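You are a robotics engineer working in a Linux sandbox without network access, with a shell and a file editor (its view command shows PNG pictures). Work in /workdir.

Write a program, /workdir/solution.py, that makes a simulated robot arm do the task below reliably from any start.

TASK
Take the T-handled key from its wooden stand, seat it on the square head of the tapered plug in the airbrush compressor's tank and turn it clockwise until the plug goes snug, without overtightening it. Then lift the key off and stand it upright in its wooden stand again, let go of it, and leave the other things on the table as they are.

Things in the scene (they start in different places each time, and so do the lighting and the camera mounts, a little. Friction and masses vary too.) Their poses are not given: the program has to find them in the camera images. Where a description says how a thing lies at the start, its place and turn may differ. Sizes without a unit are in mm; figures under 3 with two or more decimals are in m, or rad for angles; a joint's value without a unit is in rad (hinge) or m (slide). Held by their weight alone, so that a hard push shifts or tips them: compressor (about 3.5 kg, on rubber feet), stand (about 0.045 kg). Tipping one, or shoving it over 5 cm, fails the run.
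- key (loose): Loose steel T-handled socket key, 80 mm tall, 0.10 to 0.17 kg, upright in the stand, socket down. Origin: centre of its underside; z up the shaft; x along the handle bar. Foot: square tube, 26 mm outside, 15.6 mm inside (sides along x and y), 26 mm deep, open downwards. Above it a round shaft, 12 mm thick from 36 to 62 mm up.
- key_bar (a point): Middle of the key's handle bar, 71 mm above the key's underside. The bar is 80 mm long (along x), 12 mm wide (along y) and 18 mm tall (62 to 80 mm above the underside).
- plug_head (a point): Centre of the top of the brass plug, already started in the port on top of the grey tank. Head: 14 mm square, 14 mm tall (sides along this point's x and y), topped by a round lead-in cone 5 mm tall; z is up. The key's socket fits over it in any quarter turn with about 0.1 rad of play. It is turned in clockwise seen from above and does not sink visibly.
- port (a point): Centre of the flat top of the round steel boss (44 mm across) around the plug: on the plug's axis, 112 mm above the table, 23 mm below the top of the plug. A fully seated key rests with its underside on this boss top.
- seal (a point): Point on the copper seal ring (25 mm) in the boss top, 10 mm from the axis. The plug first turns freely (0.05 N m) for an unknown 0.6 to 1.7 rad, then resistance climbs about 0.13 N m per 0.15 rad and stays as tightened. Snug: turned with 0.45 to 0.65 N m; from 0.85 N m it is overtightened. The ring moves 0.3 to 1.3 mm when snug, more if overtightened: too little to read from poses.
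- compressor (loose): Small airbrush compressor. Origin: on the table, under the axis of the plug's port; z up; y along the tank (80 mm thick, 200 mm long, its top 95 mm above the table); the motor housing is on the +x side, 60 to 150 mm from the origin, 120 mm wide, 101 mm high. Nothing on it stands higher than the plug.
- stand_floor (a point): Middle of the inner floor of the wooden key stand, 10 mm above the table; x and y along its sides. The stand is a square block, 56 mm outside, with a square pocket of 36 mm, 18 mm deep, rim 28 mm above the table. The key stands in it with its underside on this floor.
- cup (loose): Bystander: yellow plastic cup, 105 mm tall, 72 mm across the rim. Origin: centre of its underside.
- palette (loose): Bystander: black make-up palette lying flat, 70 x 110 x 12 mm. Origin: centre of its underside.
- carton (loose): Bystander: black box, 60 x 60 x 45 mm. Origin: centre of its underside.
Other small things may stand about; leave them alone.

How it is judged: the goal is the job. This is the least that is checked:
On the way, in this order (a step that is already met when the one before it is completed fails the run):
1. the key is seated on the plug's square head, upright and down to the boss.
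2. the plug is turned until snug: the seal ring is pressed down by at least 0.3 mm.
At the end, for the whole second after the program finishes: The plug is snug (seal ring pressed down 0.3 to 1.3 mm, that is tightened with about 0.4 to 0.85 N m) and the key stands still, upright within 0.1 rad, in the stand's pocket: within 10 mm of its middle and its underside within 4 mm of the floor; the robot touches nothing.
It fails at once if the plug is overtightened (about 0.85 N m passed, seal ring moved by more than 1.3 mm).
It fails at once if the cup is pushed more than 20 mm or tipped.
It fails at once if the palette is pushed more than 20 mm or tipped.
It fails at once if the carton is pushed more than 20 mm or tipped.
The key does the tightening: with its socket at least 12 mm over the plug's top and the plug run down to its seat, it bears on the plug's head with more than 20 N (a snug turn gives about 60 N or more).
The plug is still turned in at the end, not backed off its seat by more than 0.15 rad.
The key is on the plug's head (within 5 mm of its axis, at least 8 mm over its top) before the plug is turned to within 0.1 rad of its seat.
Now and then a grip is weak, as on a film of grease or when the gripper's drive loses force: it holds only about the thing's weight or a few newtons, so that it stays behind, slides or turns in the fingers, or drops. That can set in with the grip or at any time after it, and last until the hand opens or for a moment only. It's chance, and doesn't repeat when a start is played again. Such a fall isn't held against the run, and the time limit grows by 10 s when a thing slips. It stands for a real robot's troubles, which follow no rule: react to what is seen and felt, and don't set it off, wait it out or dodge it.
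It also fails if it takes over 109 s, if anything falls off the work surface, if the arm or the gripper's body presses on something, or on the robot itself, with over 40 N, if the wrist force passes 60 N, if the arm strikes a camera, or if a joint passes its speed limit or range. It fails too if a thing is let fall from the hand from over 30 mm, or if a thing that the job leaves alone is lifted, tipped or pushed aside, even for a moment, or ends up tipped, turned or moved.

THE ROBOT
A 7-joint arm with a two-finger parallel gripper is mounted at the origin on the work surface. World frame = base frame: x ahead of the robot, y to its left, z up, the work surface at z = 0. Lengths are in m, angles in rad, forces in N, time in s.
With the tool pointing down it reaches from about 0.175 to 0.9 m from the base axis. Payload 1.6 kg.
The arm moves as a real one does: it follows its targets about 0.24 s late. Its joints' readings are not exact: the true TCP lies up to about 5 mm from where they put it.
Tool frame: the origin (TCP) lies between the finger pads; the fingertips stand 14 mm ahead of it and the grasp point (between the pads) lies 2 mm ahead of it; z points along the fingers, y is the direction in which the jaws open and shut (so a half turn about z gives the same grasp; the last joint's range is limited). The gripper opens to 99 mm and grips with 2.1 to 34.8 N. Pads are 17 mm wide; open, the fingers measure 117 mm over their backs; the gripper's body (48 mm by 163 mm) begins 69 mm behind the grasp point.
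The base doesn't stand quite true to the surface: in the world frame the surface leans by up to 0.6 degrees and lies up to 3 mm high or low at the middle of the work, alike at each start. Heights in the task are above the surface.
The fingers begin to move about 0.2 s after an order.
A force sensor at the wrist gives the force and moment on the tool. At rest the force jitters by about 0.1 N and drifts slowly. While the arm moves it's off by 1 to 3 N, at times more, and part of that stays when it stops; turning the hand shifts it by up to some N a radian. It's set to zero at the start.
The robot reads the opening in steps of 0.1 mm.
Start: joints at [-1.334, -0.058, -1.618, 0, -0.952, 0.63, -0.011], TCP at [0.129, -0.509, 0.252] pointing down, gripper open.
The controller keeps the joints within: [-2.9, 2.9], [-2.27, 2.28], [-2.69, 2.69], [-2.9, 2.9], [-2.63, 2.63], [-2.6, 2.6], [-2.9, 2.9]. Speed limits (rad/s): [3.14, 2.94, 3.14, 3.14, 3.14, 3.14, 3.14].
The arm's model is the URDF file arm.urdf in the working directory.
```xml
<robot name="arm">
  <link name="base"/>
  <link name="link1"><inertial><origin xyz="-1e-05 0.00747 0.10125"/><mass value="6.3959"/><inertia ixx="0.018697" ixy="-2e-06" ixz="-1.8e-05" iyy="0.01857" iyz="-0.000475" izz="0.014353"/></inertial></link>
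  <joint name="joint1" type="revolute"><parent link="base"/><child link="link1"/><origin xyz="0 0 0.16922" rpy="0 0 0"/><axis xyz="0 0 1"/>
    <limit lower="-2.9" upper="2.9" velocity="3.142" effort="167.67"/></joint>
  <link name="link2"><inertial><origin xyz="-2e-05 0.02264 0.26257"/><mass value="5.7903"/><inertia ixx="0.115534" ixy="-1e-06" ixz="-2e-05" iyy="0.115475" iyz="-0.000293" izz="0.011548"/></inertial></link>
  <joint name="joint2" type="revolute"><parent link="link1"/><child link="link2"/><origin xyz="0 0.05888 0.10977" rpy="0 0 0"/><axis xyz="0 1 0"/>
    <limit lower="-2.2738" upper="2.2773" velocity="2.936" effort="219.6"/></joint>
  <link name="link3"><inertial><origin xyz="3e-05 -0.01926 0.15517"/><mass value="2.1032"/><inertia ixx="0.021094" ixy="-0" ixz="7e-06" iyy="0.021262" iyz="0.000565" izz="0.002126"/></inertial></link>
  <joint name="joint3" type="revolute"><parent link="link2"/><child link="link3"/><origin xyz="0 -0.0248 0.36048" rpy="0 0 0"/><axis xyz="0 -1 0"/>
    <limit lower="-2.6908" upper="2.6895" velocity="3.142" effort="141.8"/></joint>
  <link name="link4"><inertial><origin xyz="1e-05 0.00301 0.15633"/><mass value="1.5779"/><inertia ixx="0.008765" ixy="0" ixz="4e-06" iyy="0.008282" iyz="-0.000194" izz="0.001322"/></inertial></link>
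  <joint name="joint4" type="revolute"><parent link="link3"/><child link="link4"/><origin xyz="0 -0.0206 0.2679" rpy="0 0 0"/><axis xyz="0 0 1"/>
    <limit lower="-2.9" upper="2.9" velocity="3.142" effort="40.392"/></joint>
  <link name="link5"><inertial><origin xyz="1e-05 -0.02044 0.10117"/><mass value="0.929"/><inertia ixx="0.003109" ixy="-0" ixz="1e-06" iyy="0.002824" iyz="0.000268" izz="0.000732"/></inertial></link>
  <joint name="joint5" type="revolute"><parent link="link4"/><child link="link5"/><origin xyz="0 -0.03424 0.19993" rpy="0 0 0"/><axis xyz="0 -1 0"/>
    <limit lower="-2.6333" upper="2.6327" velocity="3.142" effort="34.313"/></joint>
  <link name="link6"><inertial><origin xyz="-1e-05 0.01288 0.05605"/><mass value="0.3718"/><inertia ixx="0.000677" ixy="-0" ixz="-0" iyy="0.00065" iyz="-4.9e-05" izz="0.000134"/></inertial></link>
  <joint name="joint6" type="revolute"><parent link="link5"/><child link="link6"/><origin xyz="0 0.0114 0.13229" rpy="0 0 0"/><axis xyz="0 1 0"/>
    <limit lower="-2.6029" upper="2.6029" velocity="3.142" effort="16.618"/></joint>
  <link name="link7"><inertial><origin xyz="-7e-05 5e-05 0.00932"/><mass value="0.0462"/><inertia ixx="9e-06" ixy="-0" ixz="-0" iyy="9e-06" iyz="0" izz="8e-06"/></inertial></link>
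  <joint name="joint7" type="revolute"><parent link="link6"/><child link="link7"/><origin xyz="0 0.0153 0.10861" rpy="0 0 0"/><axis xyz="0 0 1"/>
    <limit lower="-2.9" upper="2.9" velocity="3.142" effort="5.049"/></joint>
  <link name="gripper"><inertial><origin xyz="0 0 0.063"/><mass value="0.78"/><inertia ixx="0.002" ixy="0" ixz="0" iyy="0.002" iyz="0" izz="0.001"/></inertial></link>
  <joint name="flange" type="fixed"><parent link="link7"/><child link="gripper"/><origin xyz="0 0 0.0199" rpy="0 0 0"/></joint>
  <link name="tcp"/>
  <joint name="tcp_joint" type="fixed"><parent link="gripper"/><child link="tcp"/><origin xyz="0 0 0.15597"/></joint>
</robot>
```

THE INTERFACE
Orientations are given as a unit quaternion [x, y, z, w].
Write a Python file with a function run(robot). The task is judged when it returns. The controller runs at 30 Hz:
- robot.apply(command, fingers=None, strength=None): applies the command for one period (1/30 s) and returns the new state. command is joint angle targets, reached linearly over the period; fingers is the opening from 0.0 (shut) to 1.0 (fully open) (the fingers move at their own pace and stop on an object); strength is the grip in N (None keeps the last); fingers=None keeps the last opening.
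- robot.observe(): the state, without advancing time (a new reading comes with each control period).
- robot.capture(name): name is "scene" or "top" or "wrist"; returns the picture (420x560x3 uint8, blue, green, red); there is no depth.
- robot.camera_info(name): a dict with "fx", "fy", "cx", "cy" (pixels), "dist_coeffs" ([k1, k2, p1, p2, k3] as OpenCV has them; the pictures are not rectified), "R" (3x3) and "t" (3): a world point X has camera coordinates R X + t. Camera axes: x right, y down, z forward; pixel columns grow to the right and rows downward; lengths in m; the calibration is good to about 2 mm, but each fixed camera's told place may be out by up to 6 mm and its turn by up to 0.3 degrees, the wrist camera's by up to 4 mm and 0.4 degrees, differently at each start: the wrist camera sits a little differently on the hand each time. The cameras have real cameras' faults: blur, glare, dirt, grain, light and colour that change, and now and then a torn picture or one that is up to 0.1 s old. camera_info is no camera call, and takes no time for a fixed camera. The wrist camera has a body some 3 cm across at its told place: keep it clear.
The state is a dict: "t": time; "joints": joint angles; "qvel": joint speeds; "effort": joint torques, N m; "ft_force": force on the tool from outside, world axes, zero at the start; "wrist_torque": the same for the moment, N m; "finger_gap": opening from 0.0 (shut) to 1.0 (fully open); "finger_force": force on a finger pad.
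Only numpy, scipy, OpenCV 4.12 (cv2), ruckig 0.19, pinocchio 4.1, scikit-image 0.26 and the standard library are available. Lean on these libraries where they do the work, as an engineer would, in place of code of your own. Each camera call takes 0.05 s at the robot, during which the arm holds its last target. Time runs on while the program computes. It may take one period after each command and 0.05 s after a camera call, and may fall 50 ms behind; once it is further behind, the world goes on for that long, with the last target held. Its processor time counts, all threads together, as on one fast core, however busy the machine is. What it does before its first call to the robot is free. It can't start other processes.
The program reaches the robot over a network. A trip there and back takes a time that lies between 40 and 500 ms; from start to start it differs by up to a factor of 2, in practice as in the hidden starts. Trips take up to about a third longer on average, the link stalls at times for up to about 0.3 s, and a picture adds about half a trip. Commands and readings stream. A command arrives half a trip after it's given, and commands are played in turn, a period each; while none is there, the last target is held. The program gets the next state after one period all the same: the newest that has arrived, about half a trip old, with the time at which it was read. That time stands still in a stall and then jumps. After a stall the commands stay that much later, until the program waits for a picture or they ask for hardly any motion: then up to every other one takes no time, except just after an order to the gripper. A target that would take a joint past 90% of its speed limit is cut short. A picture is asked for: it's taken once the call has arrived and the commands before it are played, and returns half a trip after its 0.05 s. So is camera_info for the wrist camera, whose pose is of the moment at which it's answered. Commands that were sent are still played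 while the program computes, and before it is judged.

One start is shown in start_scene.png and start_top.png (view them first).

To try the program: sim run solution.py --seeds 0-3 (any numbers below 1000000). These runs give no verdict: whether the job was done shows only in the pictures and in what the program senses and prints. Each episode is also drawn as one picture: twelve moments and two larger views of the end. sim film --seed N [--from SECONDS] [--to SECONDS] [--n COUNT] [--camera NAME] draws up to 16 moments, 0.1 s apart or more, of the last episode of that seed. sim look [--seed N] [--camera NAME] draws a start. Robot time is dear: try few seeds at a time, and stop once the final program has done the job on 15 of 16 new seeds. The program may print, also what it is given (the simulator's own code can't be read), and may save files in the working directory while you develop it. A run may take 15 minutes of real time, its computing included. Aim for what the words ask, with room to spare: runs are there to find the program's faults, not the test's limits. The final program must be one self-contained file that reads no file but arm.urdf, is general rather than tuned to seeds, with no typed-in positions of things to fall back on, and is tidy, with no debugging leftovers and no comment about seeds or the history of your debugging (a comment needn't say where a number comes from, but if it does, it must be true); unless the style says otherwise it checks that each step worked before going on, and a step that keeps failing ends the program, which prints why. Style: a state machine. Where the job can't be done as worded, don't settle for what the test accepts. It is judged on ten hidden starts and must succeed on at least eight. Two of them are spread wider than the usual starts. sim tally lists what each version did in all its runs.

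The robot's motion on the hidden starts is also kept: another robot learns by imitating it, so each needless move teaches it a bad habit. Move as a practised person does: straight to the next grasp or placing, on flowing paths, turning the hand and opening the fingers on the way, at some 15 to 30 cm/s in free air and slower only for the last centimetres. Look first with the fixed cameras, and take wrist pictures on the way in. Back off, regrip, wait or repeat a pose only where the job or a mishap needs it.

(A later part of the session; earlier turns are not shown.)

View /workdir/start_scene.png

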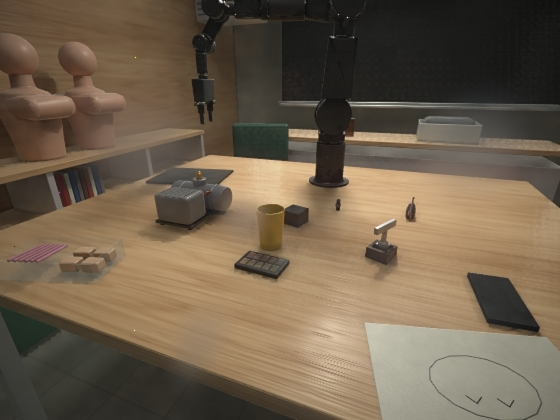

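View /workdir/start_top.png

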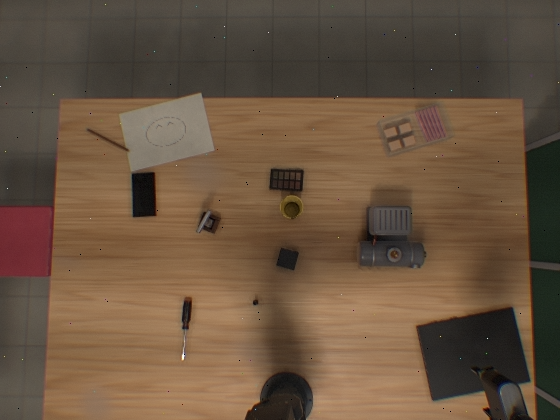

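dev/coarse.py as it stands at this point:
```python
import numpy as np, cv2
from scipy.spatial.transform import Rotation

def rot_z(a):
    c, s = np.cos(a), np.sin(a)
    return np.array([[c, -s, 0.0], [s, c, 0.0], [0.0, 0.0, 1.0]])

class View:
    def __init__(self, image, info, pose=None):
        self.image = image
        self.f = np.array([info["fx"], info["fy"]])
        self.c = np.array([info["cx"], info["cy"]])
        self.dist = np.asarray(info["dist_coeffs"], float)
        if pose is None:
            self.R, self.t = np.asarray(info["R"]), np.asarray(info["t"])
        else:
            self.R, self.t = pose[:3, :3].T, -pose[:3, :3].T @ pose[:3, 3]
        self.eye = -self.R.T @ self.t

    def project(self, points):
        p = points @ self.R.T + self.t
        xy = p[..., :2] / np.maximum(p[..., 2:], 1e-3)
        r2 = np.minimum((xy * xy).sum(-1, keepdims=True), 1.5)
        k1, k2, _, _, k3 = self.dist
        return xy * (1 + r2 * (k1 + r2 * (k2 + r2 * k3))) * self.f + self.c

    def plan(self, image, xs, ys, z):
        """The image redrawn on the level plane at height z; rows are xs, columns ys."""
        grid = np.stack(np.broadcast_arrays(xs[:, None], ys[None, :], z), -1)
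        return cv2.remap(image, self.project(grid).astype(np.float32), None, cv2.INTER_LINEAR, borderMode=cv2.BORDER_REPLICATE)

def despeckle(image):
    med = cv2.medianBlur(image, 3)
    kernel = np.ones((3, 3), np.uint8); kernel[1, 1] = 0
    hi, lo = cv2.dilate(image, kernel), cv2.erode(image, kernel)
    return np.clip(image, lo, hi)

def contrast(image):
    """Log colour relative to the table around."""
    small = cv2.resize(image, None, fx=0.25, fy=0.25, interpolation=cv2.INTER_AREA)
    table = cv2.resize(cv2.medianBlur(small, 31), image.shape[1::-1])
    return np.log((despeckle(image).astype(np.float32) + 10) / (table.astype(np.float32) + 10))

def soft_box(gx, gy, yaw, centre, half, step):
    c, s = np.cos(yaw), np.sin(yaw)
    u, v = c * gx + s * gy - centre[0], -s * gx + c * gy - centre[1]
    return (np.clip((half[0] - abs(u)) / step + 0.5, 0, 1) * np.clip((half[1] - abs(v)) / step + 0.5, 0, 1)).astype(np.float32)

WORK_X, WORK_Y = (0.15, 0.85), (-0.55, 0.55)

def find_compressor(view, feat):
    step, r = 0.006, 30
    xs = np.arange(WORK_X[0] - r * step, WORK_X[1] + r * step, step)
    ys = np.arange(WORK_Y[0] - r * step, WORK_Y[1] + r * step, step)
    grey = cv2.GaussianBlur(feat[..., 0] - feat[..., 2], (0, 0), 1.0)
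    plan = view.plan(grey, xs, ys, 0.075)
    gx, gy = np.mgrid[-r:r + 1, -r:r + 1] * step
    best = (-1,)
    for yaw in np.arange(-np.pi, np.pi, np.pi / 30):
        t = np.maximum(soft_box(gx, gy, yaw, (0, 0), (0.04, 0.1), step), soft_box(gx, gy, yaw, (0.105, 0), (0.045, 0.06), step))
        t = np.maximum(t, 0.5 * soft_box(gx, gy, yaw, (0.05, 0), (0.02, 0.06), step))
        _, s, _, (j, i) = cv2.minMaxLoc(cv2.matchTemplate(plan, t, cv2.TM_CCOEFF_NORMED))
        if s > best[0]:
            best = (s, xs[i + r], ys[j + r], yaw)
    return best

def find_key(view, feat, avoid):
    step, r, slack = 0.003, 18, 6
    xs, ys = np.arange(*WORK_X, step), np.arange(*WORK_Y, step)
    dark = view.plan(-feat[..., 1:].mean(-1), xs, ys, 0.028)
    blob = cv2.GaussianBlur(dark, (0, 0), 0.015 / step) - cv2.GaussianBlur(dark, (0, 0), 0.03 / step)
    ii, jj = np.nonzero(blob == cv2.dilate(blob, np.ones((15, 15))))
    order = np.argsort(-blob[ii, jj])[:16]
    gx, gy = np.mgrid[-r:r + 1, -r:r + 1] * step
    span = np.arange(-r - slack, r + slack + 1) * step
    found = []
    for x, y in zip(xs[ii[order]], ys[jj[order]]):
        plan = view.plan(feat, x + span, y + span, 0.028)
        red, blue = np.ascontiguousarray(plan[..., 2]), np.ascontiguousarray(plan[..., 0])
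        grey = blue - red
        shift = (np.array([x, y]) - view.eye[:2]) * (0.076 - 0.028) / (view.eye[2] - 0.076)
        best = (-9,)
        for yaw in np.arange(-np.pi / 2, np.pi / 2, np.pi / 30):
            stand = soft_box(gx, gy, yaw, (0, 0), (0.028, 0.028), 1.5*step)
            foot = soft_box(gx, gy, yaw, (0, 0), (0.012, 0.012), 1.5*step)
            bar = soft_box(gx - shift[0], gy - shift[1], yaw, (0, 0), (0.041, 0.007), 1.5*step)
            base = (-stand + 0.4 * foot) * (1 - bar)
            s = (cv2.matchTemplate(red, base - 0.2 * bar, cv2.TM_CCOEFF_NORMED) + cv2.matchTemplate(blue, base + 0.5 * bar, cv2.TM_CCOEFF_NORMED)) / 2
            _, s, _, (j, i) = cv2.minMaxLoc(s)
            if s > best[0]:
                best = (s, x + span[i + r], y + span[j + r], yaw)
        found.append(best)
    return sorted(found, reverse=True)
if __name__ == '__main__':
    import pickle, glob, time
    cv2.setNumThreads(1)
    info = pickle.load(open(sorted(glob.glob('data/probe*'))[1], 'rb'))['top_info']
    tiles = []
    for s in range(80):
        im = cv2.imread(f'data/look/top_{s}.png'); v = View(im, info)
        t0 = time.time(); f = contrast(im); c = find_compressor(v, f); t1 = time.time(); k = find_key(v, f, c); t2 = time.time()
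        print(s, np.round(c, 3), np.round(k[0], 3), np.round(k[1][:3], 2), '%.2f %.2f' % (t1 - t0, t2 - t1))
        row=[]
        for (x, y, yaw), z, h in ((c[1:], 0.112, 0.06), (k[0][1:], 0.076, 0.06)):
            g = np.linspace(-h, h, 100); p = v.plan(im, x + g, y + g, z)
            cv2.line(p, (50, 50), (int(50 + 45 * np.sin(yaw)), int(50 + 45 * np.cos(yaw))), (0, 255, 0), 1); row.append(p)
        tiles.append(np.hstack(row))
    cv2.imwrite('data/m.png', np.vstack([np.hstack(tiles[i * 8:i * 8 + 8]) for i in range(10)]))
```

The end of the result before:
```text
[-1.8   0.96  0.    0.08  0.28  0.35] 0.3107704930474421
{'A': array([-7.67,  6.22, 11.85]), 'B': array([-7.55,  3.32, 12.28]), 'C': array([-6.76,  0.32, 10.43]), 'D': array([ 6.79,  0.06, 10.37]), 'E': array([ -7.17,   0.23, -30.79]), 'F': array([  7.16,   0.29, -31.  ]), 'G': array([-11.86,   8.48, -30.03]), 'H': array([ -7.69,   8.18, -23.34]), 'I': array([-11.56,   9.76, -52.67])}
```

```bash
cd /workdir; cat > dev/fine.py <<'E'
from scipy.optimize import minimize
MM = 0.001
def frame(position, rotation):
    T = np.eye(4); T[:3, :3], T[:3, 3] = rotation, position
    return T

def pieces(points, length):
    """A polyline cut into short straight pieces, shape (n, 2, 3)."""
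    out = []
    for a, b in zip(np.asarray(points, float), np.asarray(points, float)[1:]):
        p = np.linspace(a, b, max(1, round(np.linalg.norm(b - a) / length)) + 1)
        out.append(np.stack([p[:-1], p[1:]], 1))
    return np.concatenate(out)

def square(hx, hy, z, length):
    return pieces([(hx, hy, z), (-hx, hy, z), (-hx, -hy, z), (hx, -hy, z), (hx, hy, z)], length)

def circle(r, z, n):
    a = np.linspace(0, 2 * np.pi, n + 1)
    r = r * (1 + (np.pi / n) ** 2 / 3)
    return pieces(np.c_[r * np.cos(a), r * np.sin(a), np.full(n + 1, z)], 1.0)

def box_edges(box, length):
    hx, hy, z0, z1 = box
    posts = [pieces([(sx * hx, sy * hy, z0), (sx * hx, sy * hy, z1)], length) for sx in (-1, 1) for sy in (-1, 1)]
    return np.concatenate([square(hx, hy, z0, length), square(hx, hy, z1, length), *posts])

def in_sight(edges, boxes, eye):
    """Which edge pieces the eye sees past the boxes (half x, half y, bottom, top)."""
    p = edges.mean(1); d = eye - p + 1e-9; seen = np.ones(len(p), bool)
    for hx, hy, z0, z1 in boxes:
        a, b = (np.array([-hx, -hy, z0]) + 1e-5 - p) / d, (np.array([hx, hy, z1]) - 1e-5 - p) / d
        near, far = np.minimum(a, b).max(1), np.maximum(a, b).min(1)
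        seen &= (near > far) | (far < 0)
    return seen

class Edges:
    def __init__(self, view):
        self.view = view
        im = np.sqrt(despeckle(view.image).astype(np.float32) + 4)
        im = cv2.transform(im, np.array([[1/3, 1/3, 1/3], [-0.8, 0, 0.8], [-0.6, 1.2, -0.6]], np.float32))
        self.levels = {}
        self.im = im
    def strength(self, edges, blur):
        if blur not in self.levels:
            self.levels[blur] = cv2.GaussianBlur(self.im, (0, 0), blur * 0.7)
        uv = self.view.project(edges).astype(np.float32)
        a, d = uv[..., 0, :], uv[..., 1, :] - uv[..., 0, :]
        n = d[..., ::-1] * np.float32([1, -1]) * (blur / (np.linalg.norm(d, axis=-1, keepdims=True) + 1e-3))
        step = 0
        for t in (1/6, 0.5, 5/6):
            p = a + t * d
            step = step + cv2.remap(self.levels[blur], p + n, None, cv2.INTER_LINEAR, borderMode=cv2.BORDER_REPLICATE) - cv2.remap(self.levels[blur], p - n, None, cv2.INTER_LINEAR, borderMode=cv2.BORDER_REPLICATE)
        g = np.sqrt((step * step).sum(-1)) / 3
        return g / (g + 1.0)

def grid(*axes):
    return np.stack(np.meshgrid(*axes, indexing="ij"), -1).reshape(-1, len(axes))
def span(half, step):
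    n = int(round(half / step)); return np.arange(-n, n + 1) * step

def placed(edges, base, offsets):
    """edges moved by each offset (x, y, z, yaw, pitch) in the frame base."""
    o = np.zeros((len(offsets), 5)); o[:, :offsets.shape[1]] = offsets
    R = base[:3, :3] @ Rotation.from_euler("ZY", o[:, 3:]).as_matrix()
    t = o[:, :3] @ base[:3, :3].T + base[:3, 3]
    return (edges.reshape(-1, 3) @ R.transpose(0, 2, 1) + t[:, None]).reshape(len(o), -1, 2, 3)

def polish(score, start, steps):
    steps = np.asarray(steps, float); free = np.nonzero(steps)[0]; start = np.asarray(start, float)
    def at(u):
        p = start.copy(); p[free] += u * steps[free]; return p
    n = len(free)
    r = minimize(lambda u: -score(at(u)[None])[0], np.zeros(n), method="Nelder-Mead", options=dict(initial_simplex=np.r_[np.zeros((1, n)), np.eye(n)], xatol=0.05, fatol=1e-3, maxfev=150))
    return at(r.x), -r.fun

def fit(edges_img, model, base, candidates, steps, blur=2.5, keep=3, prior=None):
    def score(o, b):
        s = edges_img.strength(placed(model, base, o), b).mean(1)
        return s if prior is None else s - 0.005 * ((o / prior) ** 2).sum(1)
    s = score(candidates, blur)
    steps = np.asarray(steps)
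    res = []
    for _ in range(keep):
        c = candidates[np.argmax(s)]
        s[(abs(candidates - c) <= 2.6 * steps + 1e-9).all(1)] = -1
        res.append(polish(lambda o: score(o, 1.0), c, steps))
    return max(res, key=lambda r: r[1])

def finger_edges(gap):
    out = []
    for side in (-1, 1):
        lines = [[(-7.6, 3.3, 12), (-7.6, 6.2, 12), (-7.7, 8.2, -23.3)], [(-11.9, 4.5, -30), (-11.9, 8.5, -30), (-11.6, 9.8, -52)]]
        if side < 0:
            lines += [[(-6.8, 3.0, 10.4), (-6.8, 0.2, 10.4), (-7.1, 0.2, -31), (7.1, 0.2, -31), (7.1, 3, -31)]]
        else:
            lines += [[(6.8, 0.2, 10.4), (7.1, 0.2, -31), (7.1, 3, -31)]]
        for l in lines:
            e = pieces((np.array(l) * MM + [0, gap / 2, 0]) * [1, side, 1], 0.012)
            across = abs(e[:, 0, 1] - e[:, 1, 1]) > 0.002
            out += [e, e[across]]
    return np.concatenate(out)

def fit_mount(image, info, mount, gap):
    E = Edges(View(image, info, mount))
    o, s = fit(E, finger_edges(gap), np.eye(4), grid(span(0.006, 0.001), span(0.006, 0.001), [0], [0]), [0.0007, 0.0007, 0.001, 0.004], blur=1.5, keep=2, prior=np.array([1, 1, 0.004, 0.01]))
    return np.linalg.inv(frame(o[:3], rot_z(o[3]))) @ mount, o, s

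BAR = np.array([39.4, 5.5, 62.6, 79.4]) * MM
FOOT = np.array([13, 13, 0, 26]) * MM
SHAFT = np.array([5.5, 5.5, 26, 62]) * MM
BLOCK = np.array([27.7, 27.7, -10, 17.7]) * MM
def local(T, p): return (p - T[:3, 3]) @ T[:3, :3]
def key_model(eye, boxes=()):
    e = np.concatenate([box_edges(BAR, 0.01), box_edges(FOOT, 0.009)])
    e = e[in_sight(e, [BAR, FOOT, SHAFT, *boxes], eye)]
    across = (abs(e[:, 0, 1] - e[:, 1, 1]) > 0.002) & (e[:, 0, 2] > 0.07)
    return np.concatenate([e, e[across], e[across]])
def stand_model(eye, boxes=()):
    e = np.concatenate([box_edges(BLOCK, 0.011), square(0.0183, 0.0183, BLOCK[3], 0.012)])
    return e[in_sight(e, [BLOCK, *boxes], eye)]

def draw(im, view, edges, col, S=4, org=(0, 0)):
    for a, b in view.project(edges.reshape(-1, 2, 3)):
        f = lambda p: tuple((((p - org + 0.5) * S - 0.5) * 8).astype(int))
        cv2.line(im, f(a + 0.25 * (b - a)), f(b - 0.25 * (b - a)), col, 1, cv2.LINE_AA, 3)
E
cat > dev/t1.py <<'E'
exec(open('dev/coarse.py').read().split("if __name__")[0]); exec(open('dev/fine.py').read())
import pickle,glob,time
cv2.setNumThreads(1); np.set_printoptions(precision=2,suppress=True,linewidth=160)
rows=[]
for p in sorted(glob.glob('data/d1_*')):
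  D=pickle.load(open(p,'rb')); I=D['winfo']; C=np.eye(4); C[:3,:3]=I['R'].T; C[:3,3]=-I['R'].T@I['t']; M0=np.linalg.inv(D['T0'])@C
  row=[]
  for i in (0,1,2,12):
    x=D['pics'][i]; t0=time.time(); M,o,s=fit_mount(x['im'],I,M0,x['gap']*0.099); t1=time.time()
    v=View(x['im'],I,x['T']@M); E=Edges(v); _,kx,ky,kyaw=D['k']; base=frame([kx,ky,0.01],rot_z(kyaw))
    sm=stand_model(local(base,v.eye),[BAR])
    so,ss=fit(E,sm,base,grid(span(.024,.002),span(.024,.002),[0],span(.3,.075)),[.001,.001,.002,.03],prior=np.array([1,1,.005,10])); t2=time.time()
    sb=base@frame(so[:3],rot_z(so[3])); km=key_model(local(sb,v.eye),[np.array([.028,.028,-.01,.016])])
    ko,ks=fit(E,km,sb,grid(span(.006,.001),span(.006,.001),[0],span(.3,.03)),[.0007,.0007,.001,.015],blur=1.5,prior=np.array([1,1,.004,10])); t3=time.time()
    kb=sb@frame(ko[:3],rot_z(ko[3]))
    print(x['name'],'mount',o*1000,'%.2f'%s,'stand',sb[:3,3]*1000,'%.3f %.2f'%(so[3],ss),'key',kb[:3,3]*1000,'%.3f %.2f'%(ko[3]+so[3],ks),np.diff([t0,t1,t2,t3]))
    org=np.array([110,150]); im=cv2.resize(x['im'][150:400,110:310],None,fx=2.5,fy=2.5,interpolation=cv2.INTER_CUBIC)
    draw(im,View(None,I,M),finger_edges(x['gap']*0.099),(0,255,255),2.5,org); draw(im,v,placed(sm,base,so[None]),(0,255,0),2.5,org); draw(im,v,placed(km,sb,ko[None]),(0,0,255),2.5,org); row.append(im)
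  rows.append(np.hstack(row))
cv2.imwrite('data/m0.png',np.vstack(rows))
E
python3 dev/t1.py
```

View /workdir/data/m0.png

```text
key130 mount [ 2.39  0.27  1.07 -6.56] 0.74 stand [435.54 321.76   3.9 ] -0.033 0.47 key [435.39 322.02   2.3 ] -0.058 0.53 [0.03 0.11 0.07]
key105 mount [2.43 0.15 0.72 2.85] 0.69 stand [436.29 321.29   5.02] -0.026 0.44 key [435.59 322.24   2.88] -0.039 0.51 [0.02 0.1  0.07]
key73 mount [2.78 0.29 1.12 4.6 ] 0.62 stand [436.18 321.08   3.96] -0.023 0.41 key [435.42 321.87   4.74] -0.042 0.50 [0.02 0.1  0.07]
end mount [ 2.45  0.28  1.17 -7.59] 0.74 stand [442.49 327.54   6.12] 0.072 0.47 key [440.02 328.11   3.55] -0.012 0.49 [0.02 0.09 0.08]
key130 mount [ 1.24  3.32  0.11 -3.15] 0.68 stand [ 502.03 -276.68    2.16] -0.021 0.44 key [ 499.01 -275.93   -1.2 ] -0.073 0.48 [0.02 0.09 0.08]
key105 mount [ 0.94  3.29 -0.64 -7.64] 0.67 stand [ 501.71 -276.89    2.16] -0.028 0.42 key [ 499.5  -275.91    1.63] -0.078 0.48 [0.03 0.09 0.07]
key73 mount [  0.82   3.24  -0.55 -11.57] 0.61 stand [ 501.31 -276.65    1.86] -0.026 0.42 key [ 499.1  -276.11    2.45] -0.082 0.48 [0.02 0.09 0.06]
end mount [ 0.98  3.3  -0.48 -5.97] 0.69 stand [ 503.57 -261.34    3.14] 0.028 0.44 key [ 499.61 -265.83   -0.66] 0.006 0.44 [0.02 0.08 0.07]
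key130 mount [ 1.93 -0.68 -0.63 -2.24] 0.77 stand [497.05 154.66   3.41] -0.053 0.60 key [496.86 156.52   1.91] 0.064 0.54 [0.02 0.09 0.07]
key105 mount [ 1.84 -0.72 -0.73 -2.48] 0.74 stand [497.07 154.32   3.73] -0.044 0.59 key [497.01 155.04   2.19] 0.062 0.49 [0.02 0.1  0.07]
key73 mount [ 2.   -0.66 -0.53 -1.15] 0.70 stand [497.27 154.33   3.7 ] -0.054 0.53 key [498.59 155.35   4.49] 0.050 0.48 [0.02 0.08 0.07]
end mount [ 1.87 -0.68 -0.68 -2.3 ] 0.78 stand [497.23 154.74   4.37] -0.054 0.60 key [495.69 159.17   1.87] 0.004 0.55 [0.02 0.09 0.07]
```

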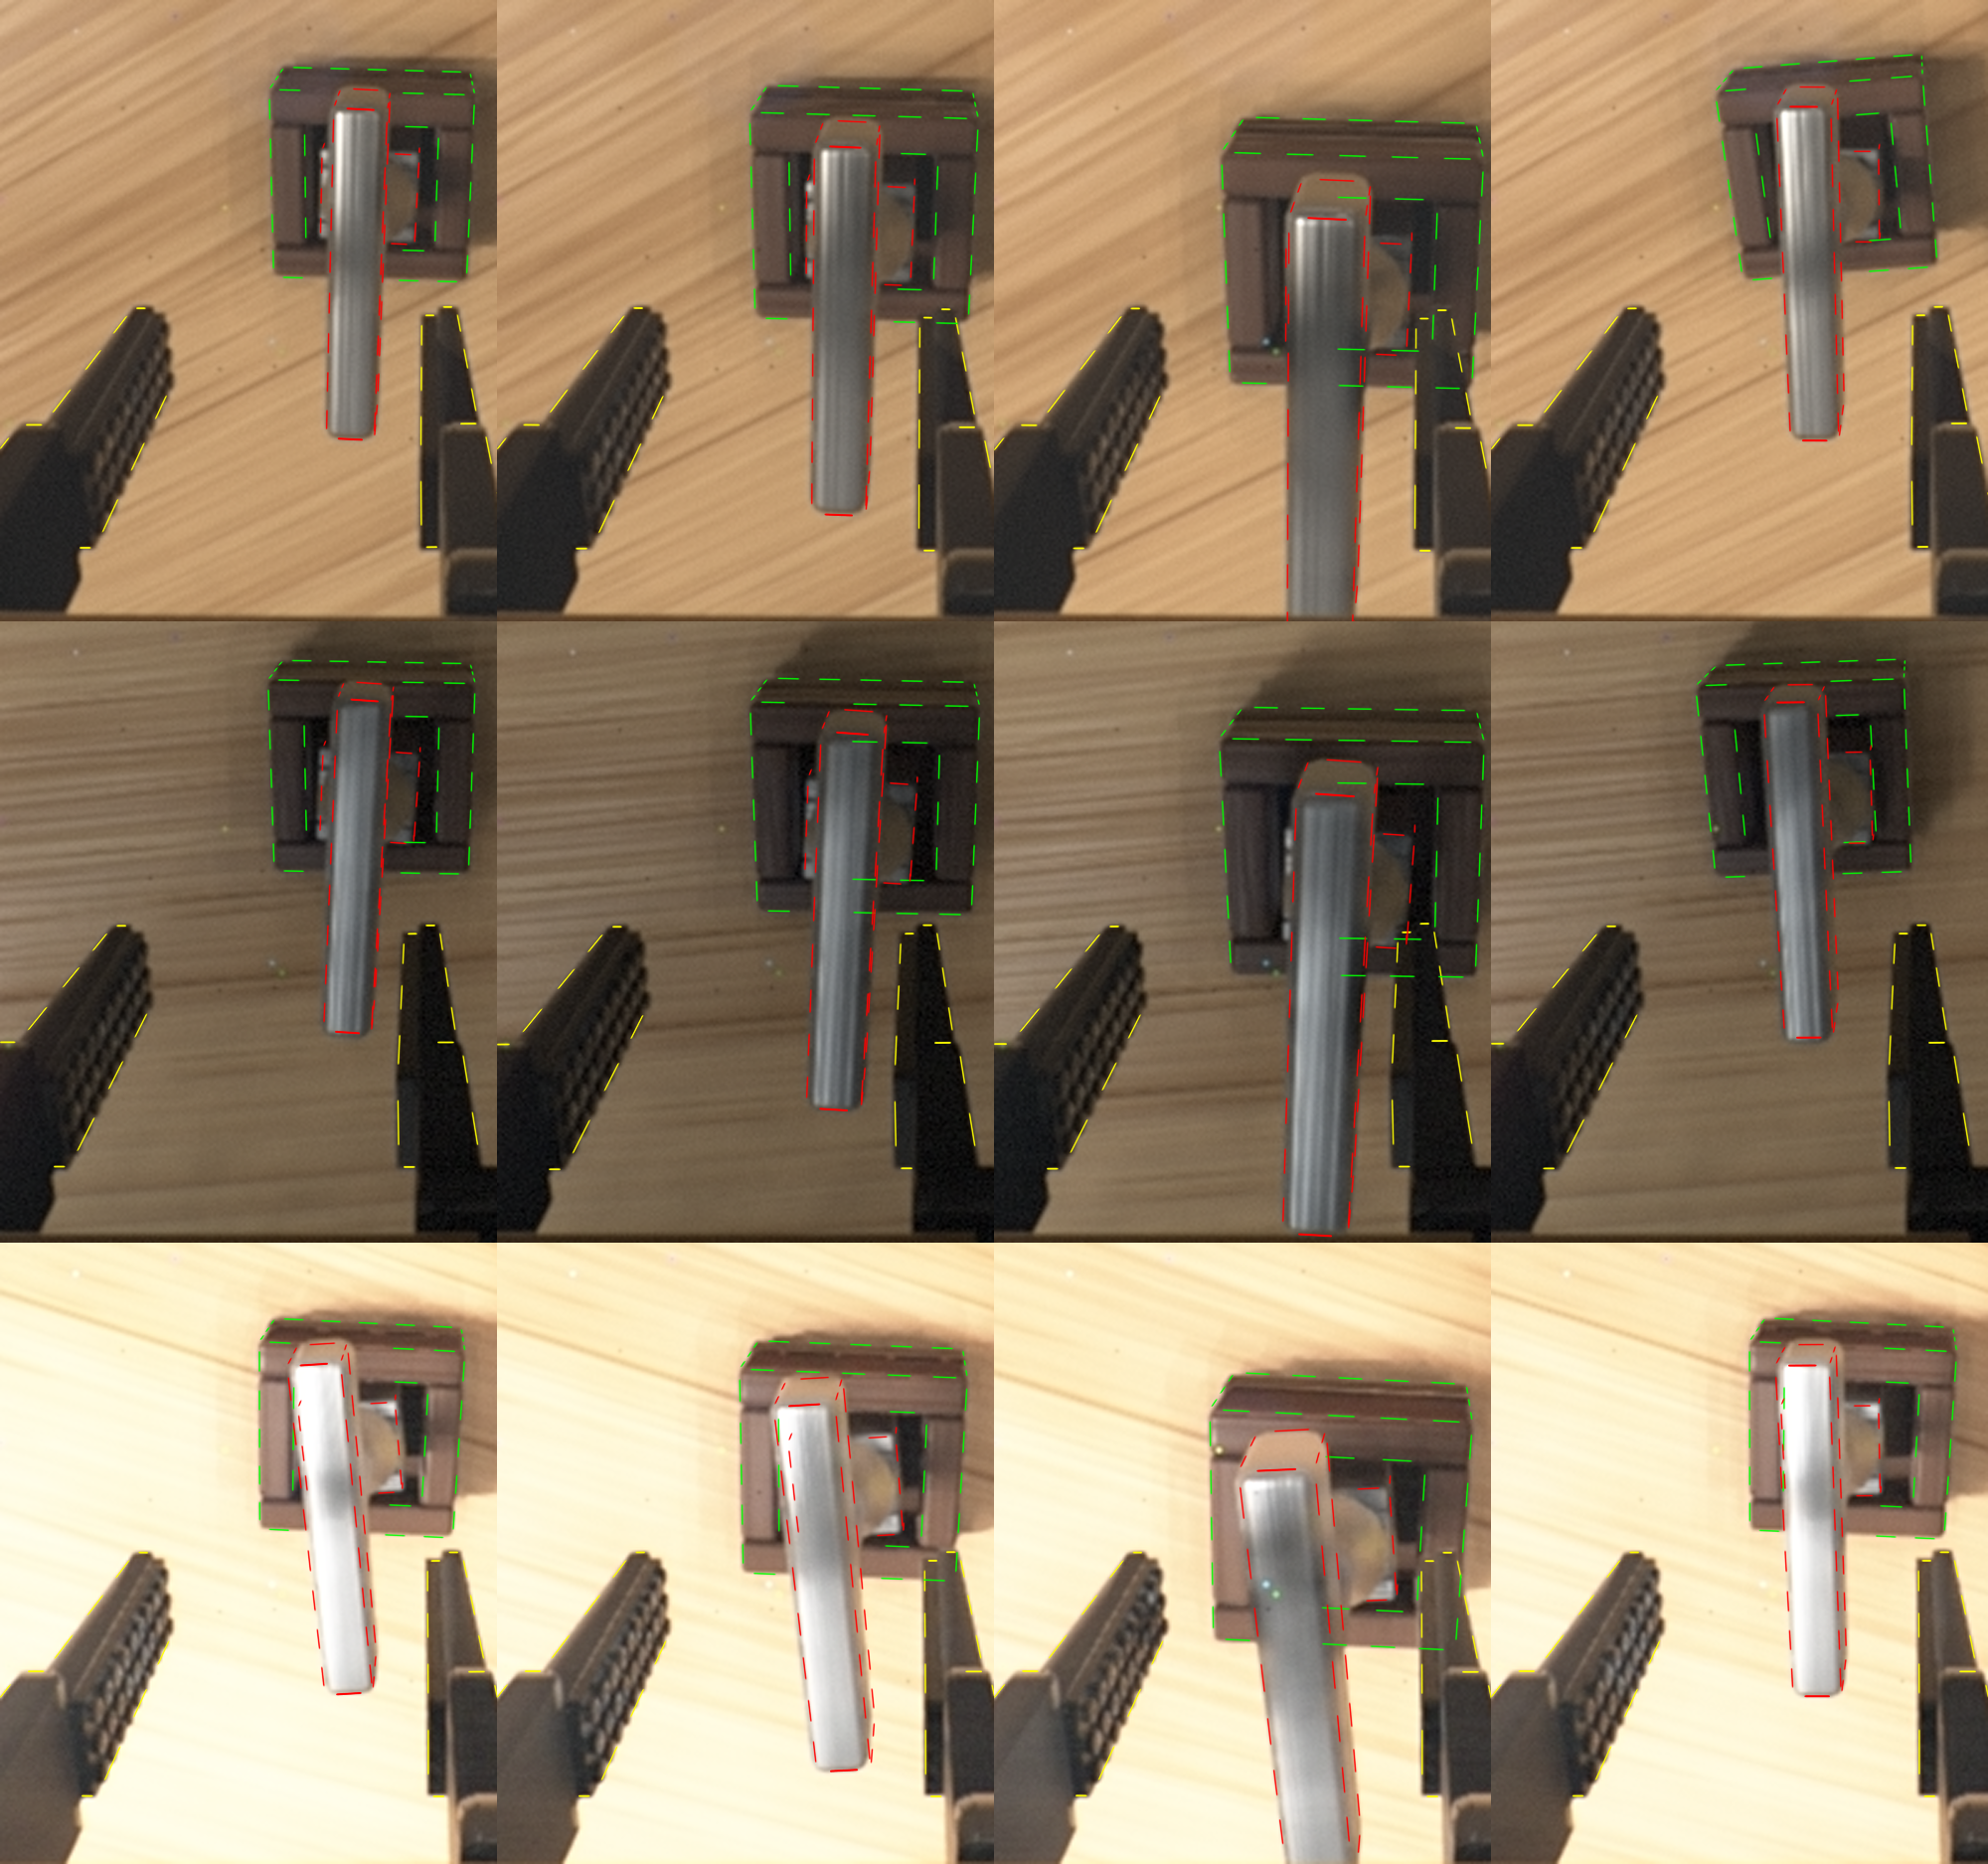

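```bash
cd /workdir; cat >> dev/fine.py <<'E'

BOSS_Z = 0.112
def find_boss(E, guess):
    view = E.view; step, r = 0.001, 23
    g = span(0.05, step)
    plan = view.plan(E.im, guess[0] + g, guess[1] + g, guess[2] + 0.005)
    gx, gy = np.mgrid[-r:r + 1, -r:r + 1]
    rad = np.hypot(gx, gy); inner, outer = rad < 12, (rad > 15) & (rad < 22)
    kernel = (inner / inner.sum() - outer / outer.sum()).astype(np.float32)
    _, warm, _, (j, i) = cv2.minMaxLoc(cv2.matchTemplate(np.ascontiguousarray(plan[..., 1]), kernel, cv2.TM_CCOEFF_NORMED))
    base = frame([guess[0] + g[i + r], guess[1] + g[j + r], guess[2]], np.eye(3))
    model = np.concatenate([circle(0.0218, 0, 28), circle(0.0125, 0, 16), circle(0.0035, 0.023, 8)])
    model = model[in_sight(model, [(0.007, 0.007, 0.002, 0.018)], local(base, view.eye))]
    o, s = fit(E, model, base, grid(span(0.005, 0.0007), span(0.005, 0.0007), [0], [0]), [0.0005, 0.0005, 0.002, 0], blur=1.5, keep=2, prior=np.array([1, 1, 0.004, 1]))
    return base[:3, 3] + o[:3], s, warm, model

def cover(view, points, pixels):
    """How much of each pixel the convex hull of the points covers."""
    hull = cv2.convexHull(view.project(points).astype(np.float32))[:, 0]
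    d = np.roll(hull, -1, 0) - hull
    n = np.c_[-d[:, 1], d[:, 0]] / (np.linalg.norm(d, axis=1, keepdims=True) + 1e-9)
    depth = (pixels @ n.T - (hull * n).sum(1)).min(1)
    return 1 / (1 + np.exp(-np.clip(depth / 0.5, -20, 20)))

def head_misfit(E, port):
    view = E.view
    c = view.project(port + [0, 0, 0.012])
    rad = 0.0135 * view.f[0] / np.linalg.norm(view.eye - port) + 2
    px = np.round(c) + grid(span(rad, 1), span(rad, 1)); px = px[np.linalg.norm(px - c, axis=1) < rad]
    y = E.im[px[:, 1].astype(int), px[:, 0].astype(int)] * [0.6, 1, 2.0]
    ring = lambda r, z: circle(r, z, 16)[:, 0] + port
    seal = cover(view, ring(0.0125, 0), px); tip = cover(view, ring(0.0035, 0.023), px)
    cone = cover(view, np.r_[ring(0.007, 0.018), ring(0.0035, 0.023)], px)
    collar = cover(view, np.r_[ring(0.0075, 0.0), ring(0.0075, 0.004)], px)
    u = (px - view.project(port + [0, 0, 0.02])); u /= np.linalg.norm(u, axis=1, keepdims=True) + 1
    w = (px - c) / rad
    fixed = [tip] + [(cone - tip * cone) * k for k in (1, u[:, 0], u[:, 1], u[:, 0] * u[:, 1], u[:, 0] ** 2)]
    def misfit(yaw):
        corners = np.array([(1, 1, 0), (-1, 1, 0), (-1, -1, 0), (1, -1, 0)]) * 0.007 @ rot_z(yaw).T + port
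        top, low = corners + [0, 0, 0.018], corners + [0, 0, 0.004]
        body = np.maximum(cover(view, np.r_[top, low], px), cone)
        lid = np.maximum(cover(view, top, px), cone)
        sides = body - lid
        k = np.argmin(np.linalg.norm(top - view.eye, axis=1))
        left = cover(view, np.array([top[k], low[k], top[k - 1], low[k - 1]]), px)
        right = cover(view, np.array([top[k], low[k], top[k - 3], low[k - 3]]), px)
        share = left / (left + right + 1e-6)
        out = 1 - body
        A = np.stack(fixed + [lid - cone, sides * share, sides * (1 - share), out * collar] + [out * m * k for m in (seal, 1 - seal) for k in (1, w[:, 0], w[:, 1])], 1)
        coef = np.linalg.solve(A.T @ A + 1e-3 * np.eye(A.shape[1]), A.T @ y)
        return ((y - A @ coef) ** 2).mean()
    return misfit

def head_edges(E, port):
    out=[]
    for yaw in np.arange(32)*np.pi/64:
        b=frame(port,rot_z(yaw)); H=np.array([7,7,4,18])*MM
        e=np.concatenate([square(.007,.007,.018,.0047),square(.007,.007,.004,.0047)]); e=e[in_sight(e,[H],local(b,E.view.eye))]
        out.append(E.strength(placed(e,b,np.zeros((1,3))),1.0).mean())
    return np.array(out)
E
cat > dev/t2.py <<'E'
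exec(open('dev/coarse.py').read().split("if __name__")[0]); exec(open('dev/fine.py').read())
import pickle,glob,time
cv2.setNumThreads(1); np.set_printoptions(precision=2,suppress=True,linewidth=160)
rows=[]
for p in sorted(glob.glob('data/d1_*')):
  D=pickle.load(open(p,'rb')); I=D['winfo']; C=np.eye(4); C[:3,:3]=I['R'].T; C[:3,3]=-I['R'].T@I['t']; M0=np.linalg.inv(D['T0'])@C
  row=[]; x=D['pics'][0]; M,o,s=fit_mount(x['im'],I,M0,x['gap']*0.099)
  for i in (5,6,7,8,9,10):
    x=D['pics'][i]; t0=time.time()
    v=View(x['im'],I,x['T']@M); E=Edges(v)
    port,s,warm,model=find_boss(E,np.array([*D['c'][1:3],0.106])); t1=time.time()
    mf=head_misfit(E,port); ys=np.arange(32)*np.pi/64; m=np.array([mf(y) for y in ys]); t2=time.time(); yaw=ys[m.argmin()]; he=head_edges(E,port)
    hv=View(x['im'],I,M); hb=frame([0,0,0.067],np.diag([-1.,1,-1])); km=key_model(local(hb,hv.eye)); km=km[hv.project(placed(km,hb,np.zeros((1,3))))[0].mean(1)[:,1]<330]
    ko,ks=fit(Edges(hv),km,hb,grid(span(.012,.001),[0],span(.006,.002),[0],span(.1,.025)),[.0007,0.0005,.001,0,.01],blur=1.5,prior=np.array([1,.001,.004,10,.03])); t3=time.time()
    print(x['name'],port*1000,'%.2f %.2f'%(s,warm),'yaw %.3f %.2f edge %.3f'%(yaw,m.min()/m.mean(),ys[he.argmax()]),'held',ko*1000,'%.2f'%ks,np.diff([t0,t1,t2,t3]))
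    org=v.project(port).astype(int)-40; im=cv2.resize(x['im'][org[1]:org[1]+80,org[0]:org[0]+80],None,fx=4,fy=4,interpolation=cv2.INTER_CUBIC)
    draw(im,v,model+port,(0,255,0),4,org); draw(im,v,square(.007,.007,.018,.005)@rot_z(yaw).T+port,(255,0,0),4,org)
    cv2.polylines(im,[np.c_[np.arange(32)*10,320-(m/m.max())*100].astype(int)],False,(0,0,255))
    org=np.array([170,190]); im2=cv2.resize(x['im'][190:300,170:277],(320,330),interpolation=cv2.INTER_CUBIC); draw(im2,hv,placed(km,hb,ko[None]),(0,0,255),3,org)
    row.append(np.vstack([im,im2]))
  rows.append(np.hstack(row))
cv2.imwrite('data/m0.png',np.vstack(rows))
E
python3 dev/t2.py
```

View /workdir/data/m0.png

```text
plug 0.04 0.0 0.225 [ 561.71 -197.88   99.73] 0.51 0.82 yaw 0.000 0.58 edge 0.000 held [ -3.79  -0.28  -1.78   0.   -24.47] 0.43 [0.02 0.02 0.05]
plug 0.03 0.03 0.225 [ 561.02 -197.65  103.02] 0.50 0.79 yaw 0.000 0.60 edge 0.000 held [ -4.72   0.03  -3.99   0.   -24.01] 0.42 [0.02 0.02 0.06]
plug 0.0 0.0 0.235 [ 561.95 -197.42  103.14] 0.47 0.76 yaw 0.000 0.88 edge 0.000 held [-6.25  0.12 -7.85  0.   -3.39] 0.42 [0.02 0.02 0.06]
plug 0.0 0.03 0.225 [ 561.17 -196.94  103.16] 0.50 0.71 yaw 0.000 0.54 edge 0.000 held [-6.06  0.1  -7.58  0.   -6.69] 0.42 [0.02 0.02 0.06]
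spun [ 562.36 -197.46  106.02] 0.38 0.58 yaw 1.178 0.85 edge 0.147 held [ -4.01  -0.    -3.38   0.   -12.54] 0.37 [0.02 0.02 0.05]
spun2 [ 563.16 -195.08   99.49] 0.50 0.83 yaw 1.522 0.61 edge 1.522 held [ -3.58  -0.51  -2.52   0.   -26.48] 0.34 [0.02 0.02 0.06]
plug 0.04 0.0 0.225 [552.46 220.09 100.21] 0.49 0.87 yaw 1.424 0.78 edge 1.424 held [  0.93  -0.6    0.18   0.   -15.5 ] 0.39 [0.02 0.02 0.06]
plug 0.03 0.03 0.225 [551.76 218.78 100.09] 0.55 0.85 yaw 1.424 0.59 edge 1.424 held [  0.39  -0.48  -0.34   0.   -14.87] 0.40 [0.02 0.02 0.06]
plug 0.0 0.0 0.235 [551.74 219.79 101.09] 0.63 0.87 yaw 1.424 0.68 edge 1.473 held [  0.6   -0.57  -0.13   0.   -14.97] 0.38 [0.02 0.02 0.06]
plug 0.0 0.03 0.225 [551.31 219.39 101.11] 0.63 0.83 yaw 1.424 0.60 edge 1.424 held [  0.55  -0.63   0.64   0.   -11.65] 0.35 [0.02 0.02 0.05]
spun [552.38 216.9  104.25] 0.51 0.72 yaw 1.424 0.65 edge 1.424 held [-0.11 -0.49 -0.68  0.   -6.91] 0.36 [0.02 0.02 0.05]
spun2 [554.18 220.82 101.65] 0.58 0.87 yaw 1.424 0.63 edge 1.473 held [  0.44  -0.4   -0.83   0.   -14.27] 0.37 [0.02 0.02 0.05]
plug 0.04 0.0 0.225 [ 513.84 -275.23  100.89] 0.57 0.87 yaw 1.325 0.60 edge 1.325 held [-6.41 -0.22  2.03  0.   -6.2 ] 0.45 [0.02 0.02 0.05]
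plug 0.03 0.03 0.225 [ 513.87 -275.18  103.84] 0.57 0.87 yaw 1.276 0.55 edge 1.325 held [-6.09 -0.27  2.19  0.   -8.84] 0.45 [0.02 0.02 0.05]
plug 0.0 0.0 0.235 [ 513.83 -274.64  102.24] 0.51 0.82 yaw 1.276 0.79 edge 1.374 held [-7.74 -0.09 -2.24  0.    2.6 ] 0.43 [0.02 0.02 0.05]
plug 0.0 0.03 0.225 [ 513.67 -274.92  104.64] 0.53 0.87 yaw 1.325 0.60 edge 1.276 held [-6.69 -0.2   2.02  0.   -3.3 ] 0.44 [0.02 0.02 0.05]
spun [ 503.45 -291.16  105.9 ] 0.33 0.35 yaw 0.098 0.93 edge 0.344 held [-8.49 -0.61 -4.1   0.    8.95] 0.40 [0.02 0.02 0.06]
spun2 [ 514.7  -272.91   98.45] 0.55 0.87 yaw 1.325 0.60 edge 1.325 held [ -6.43  -0.07   0.96   0.   -10.76] 0.42 [0.02 0.02 0.05]
```

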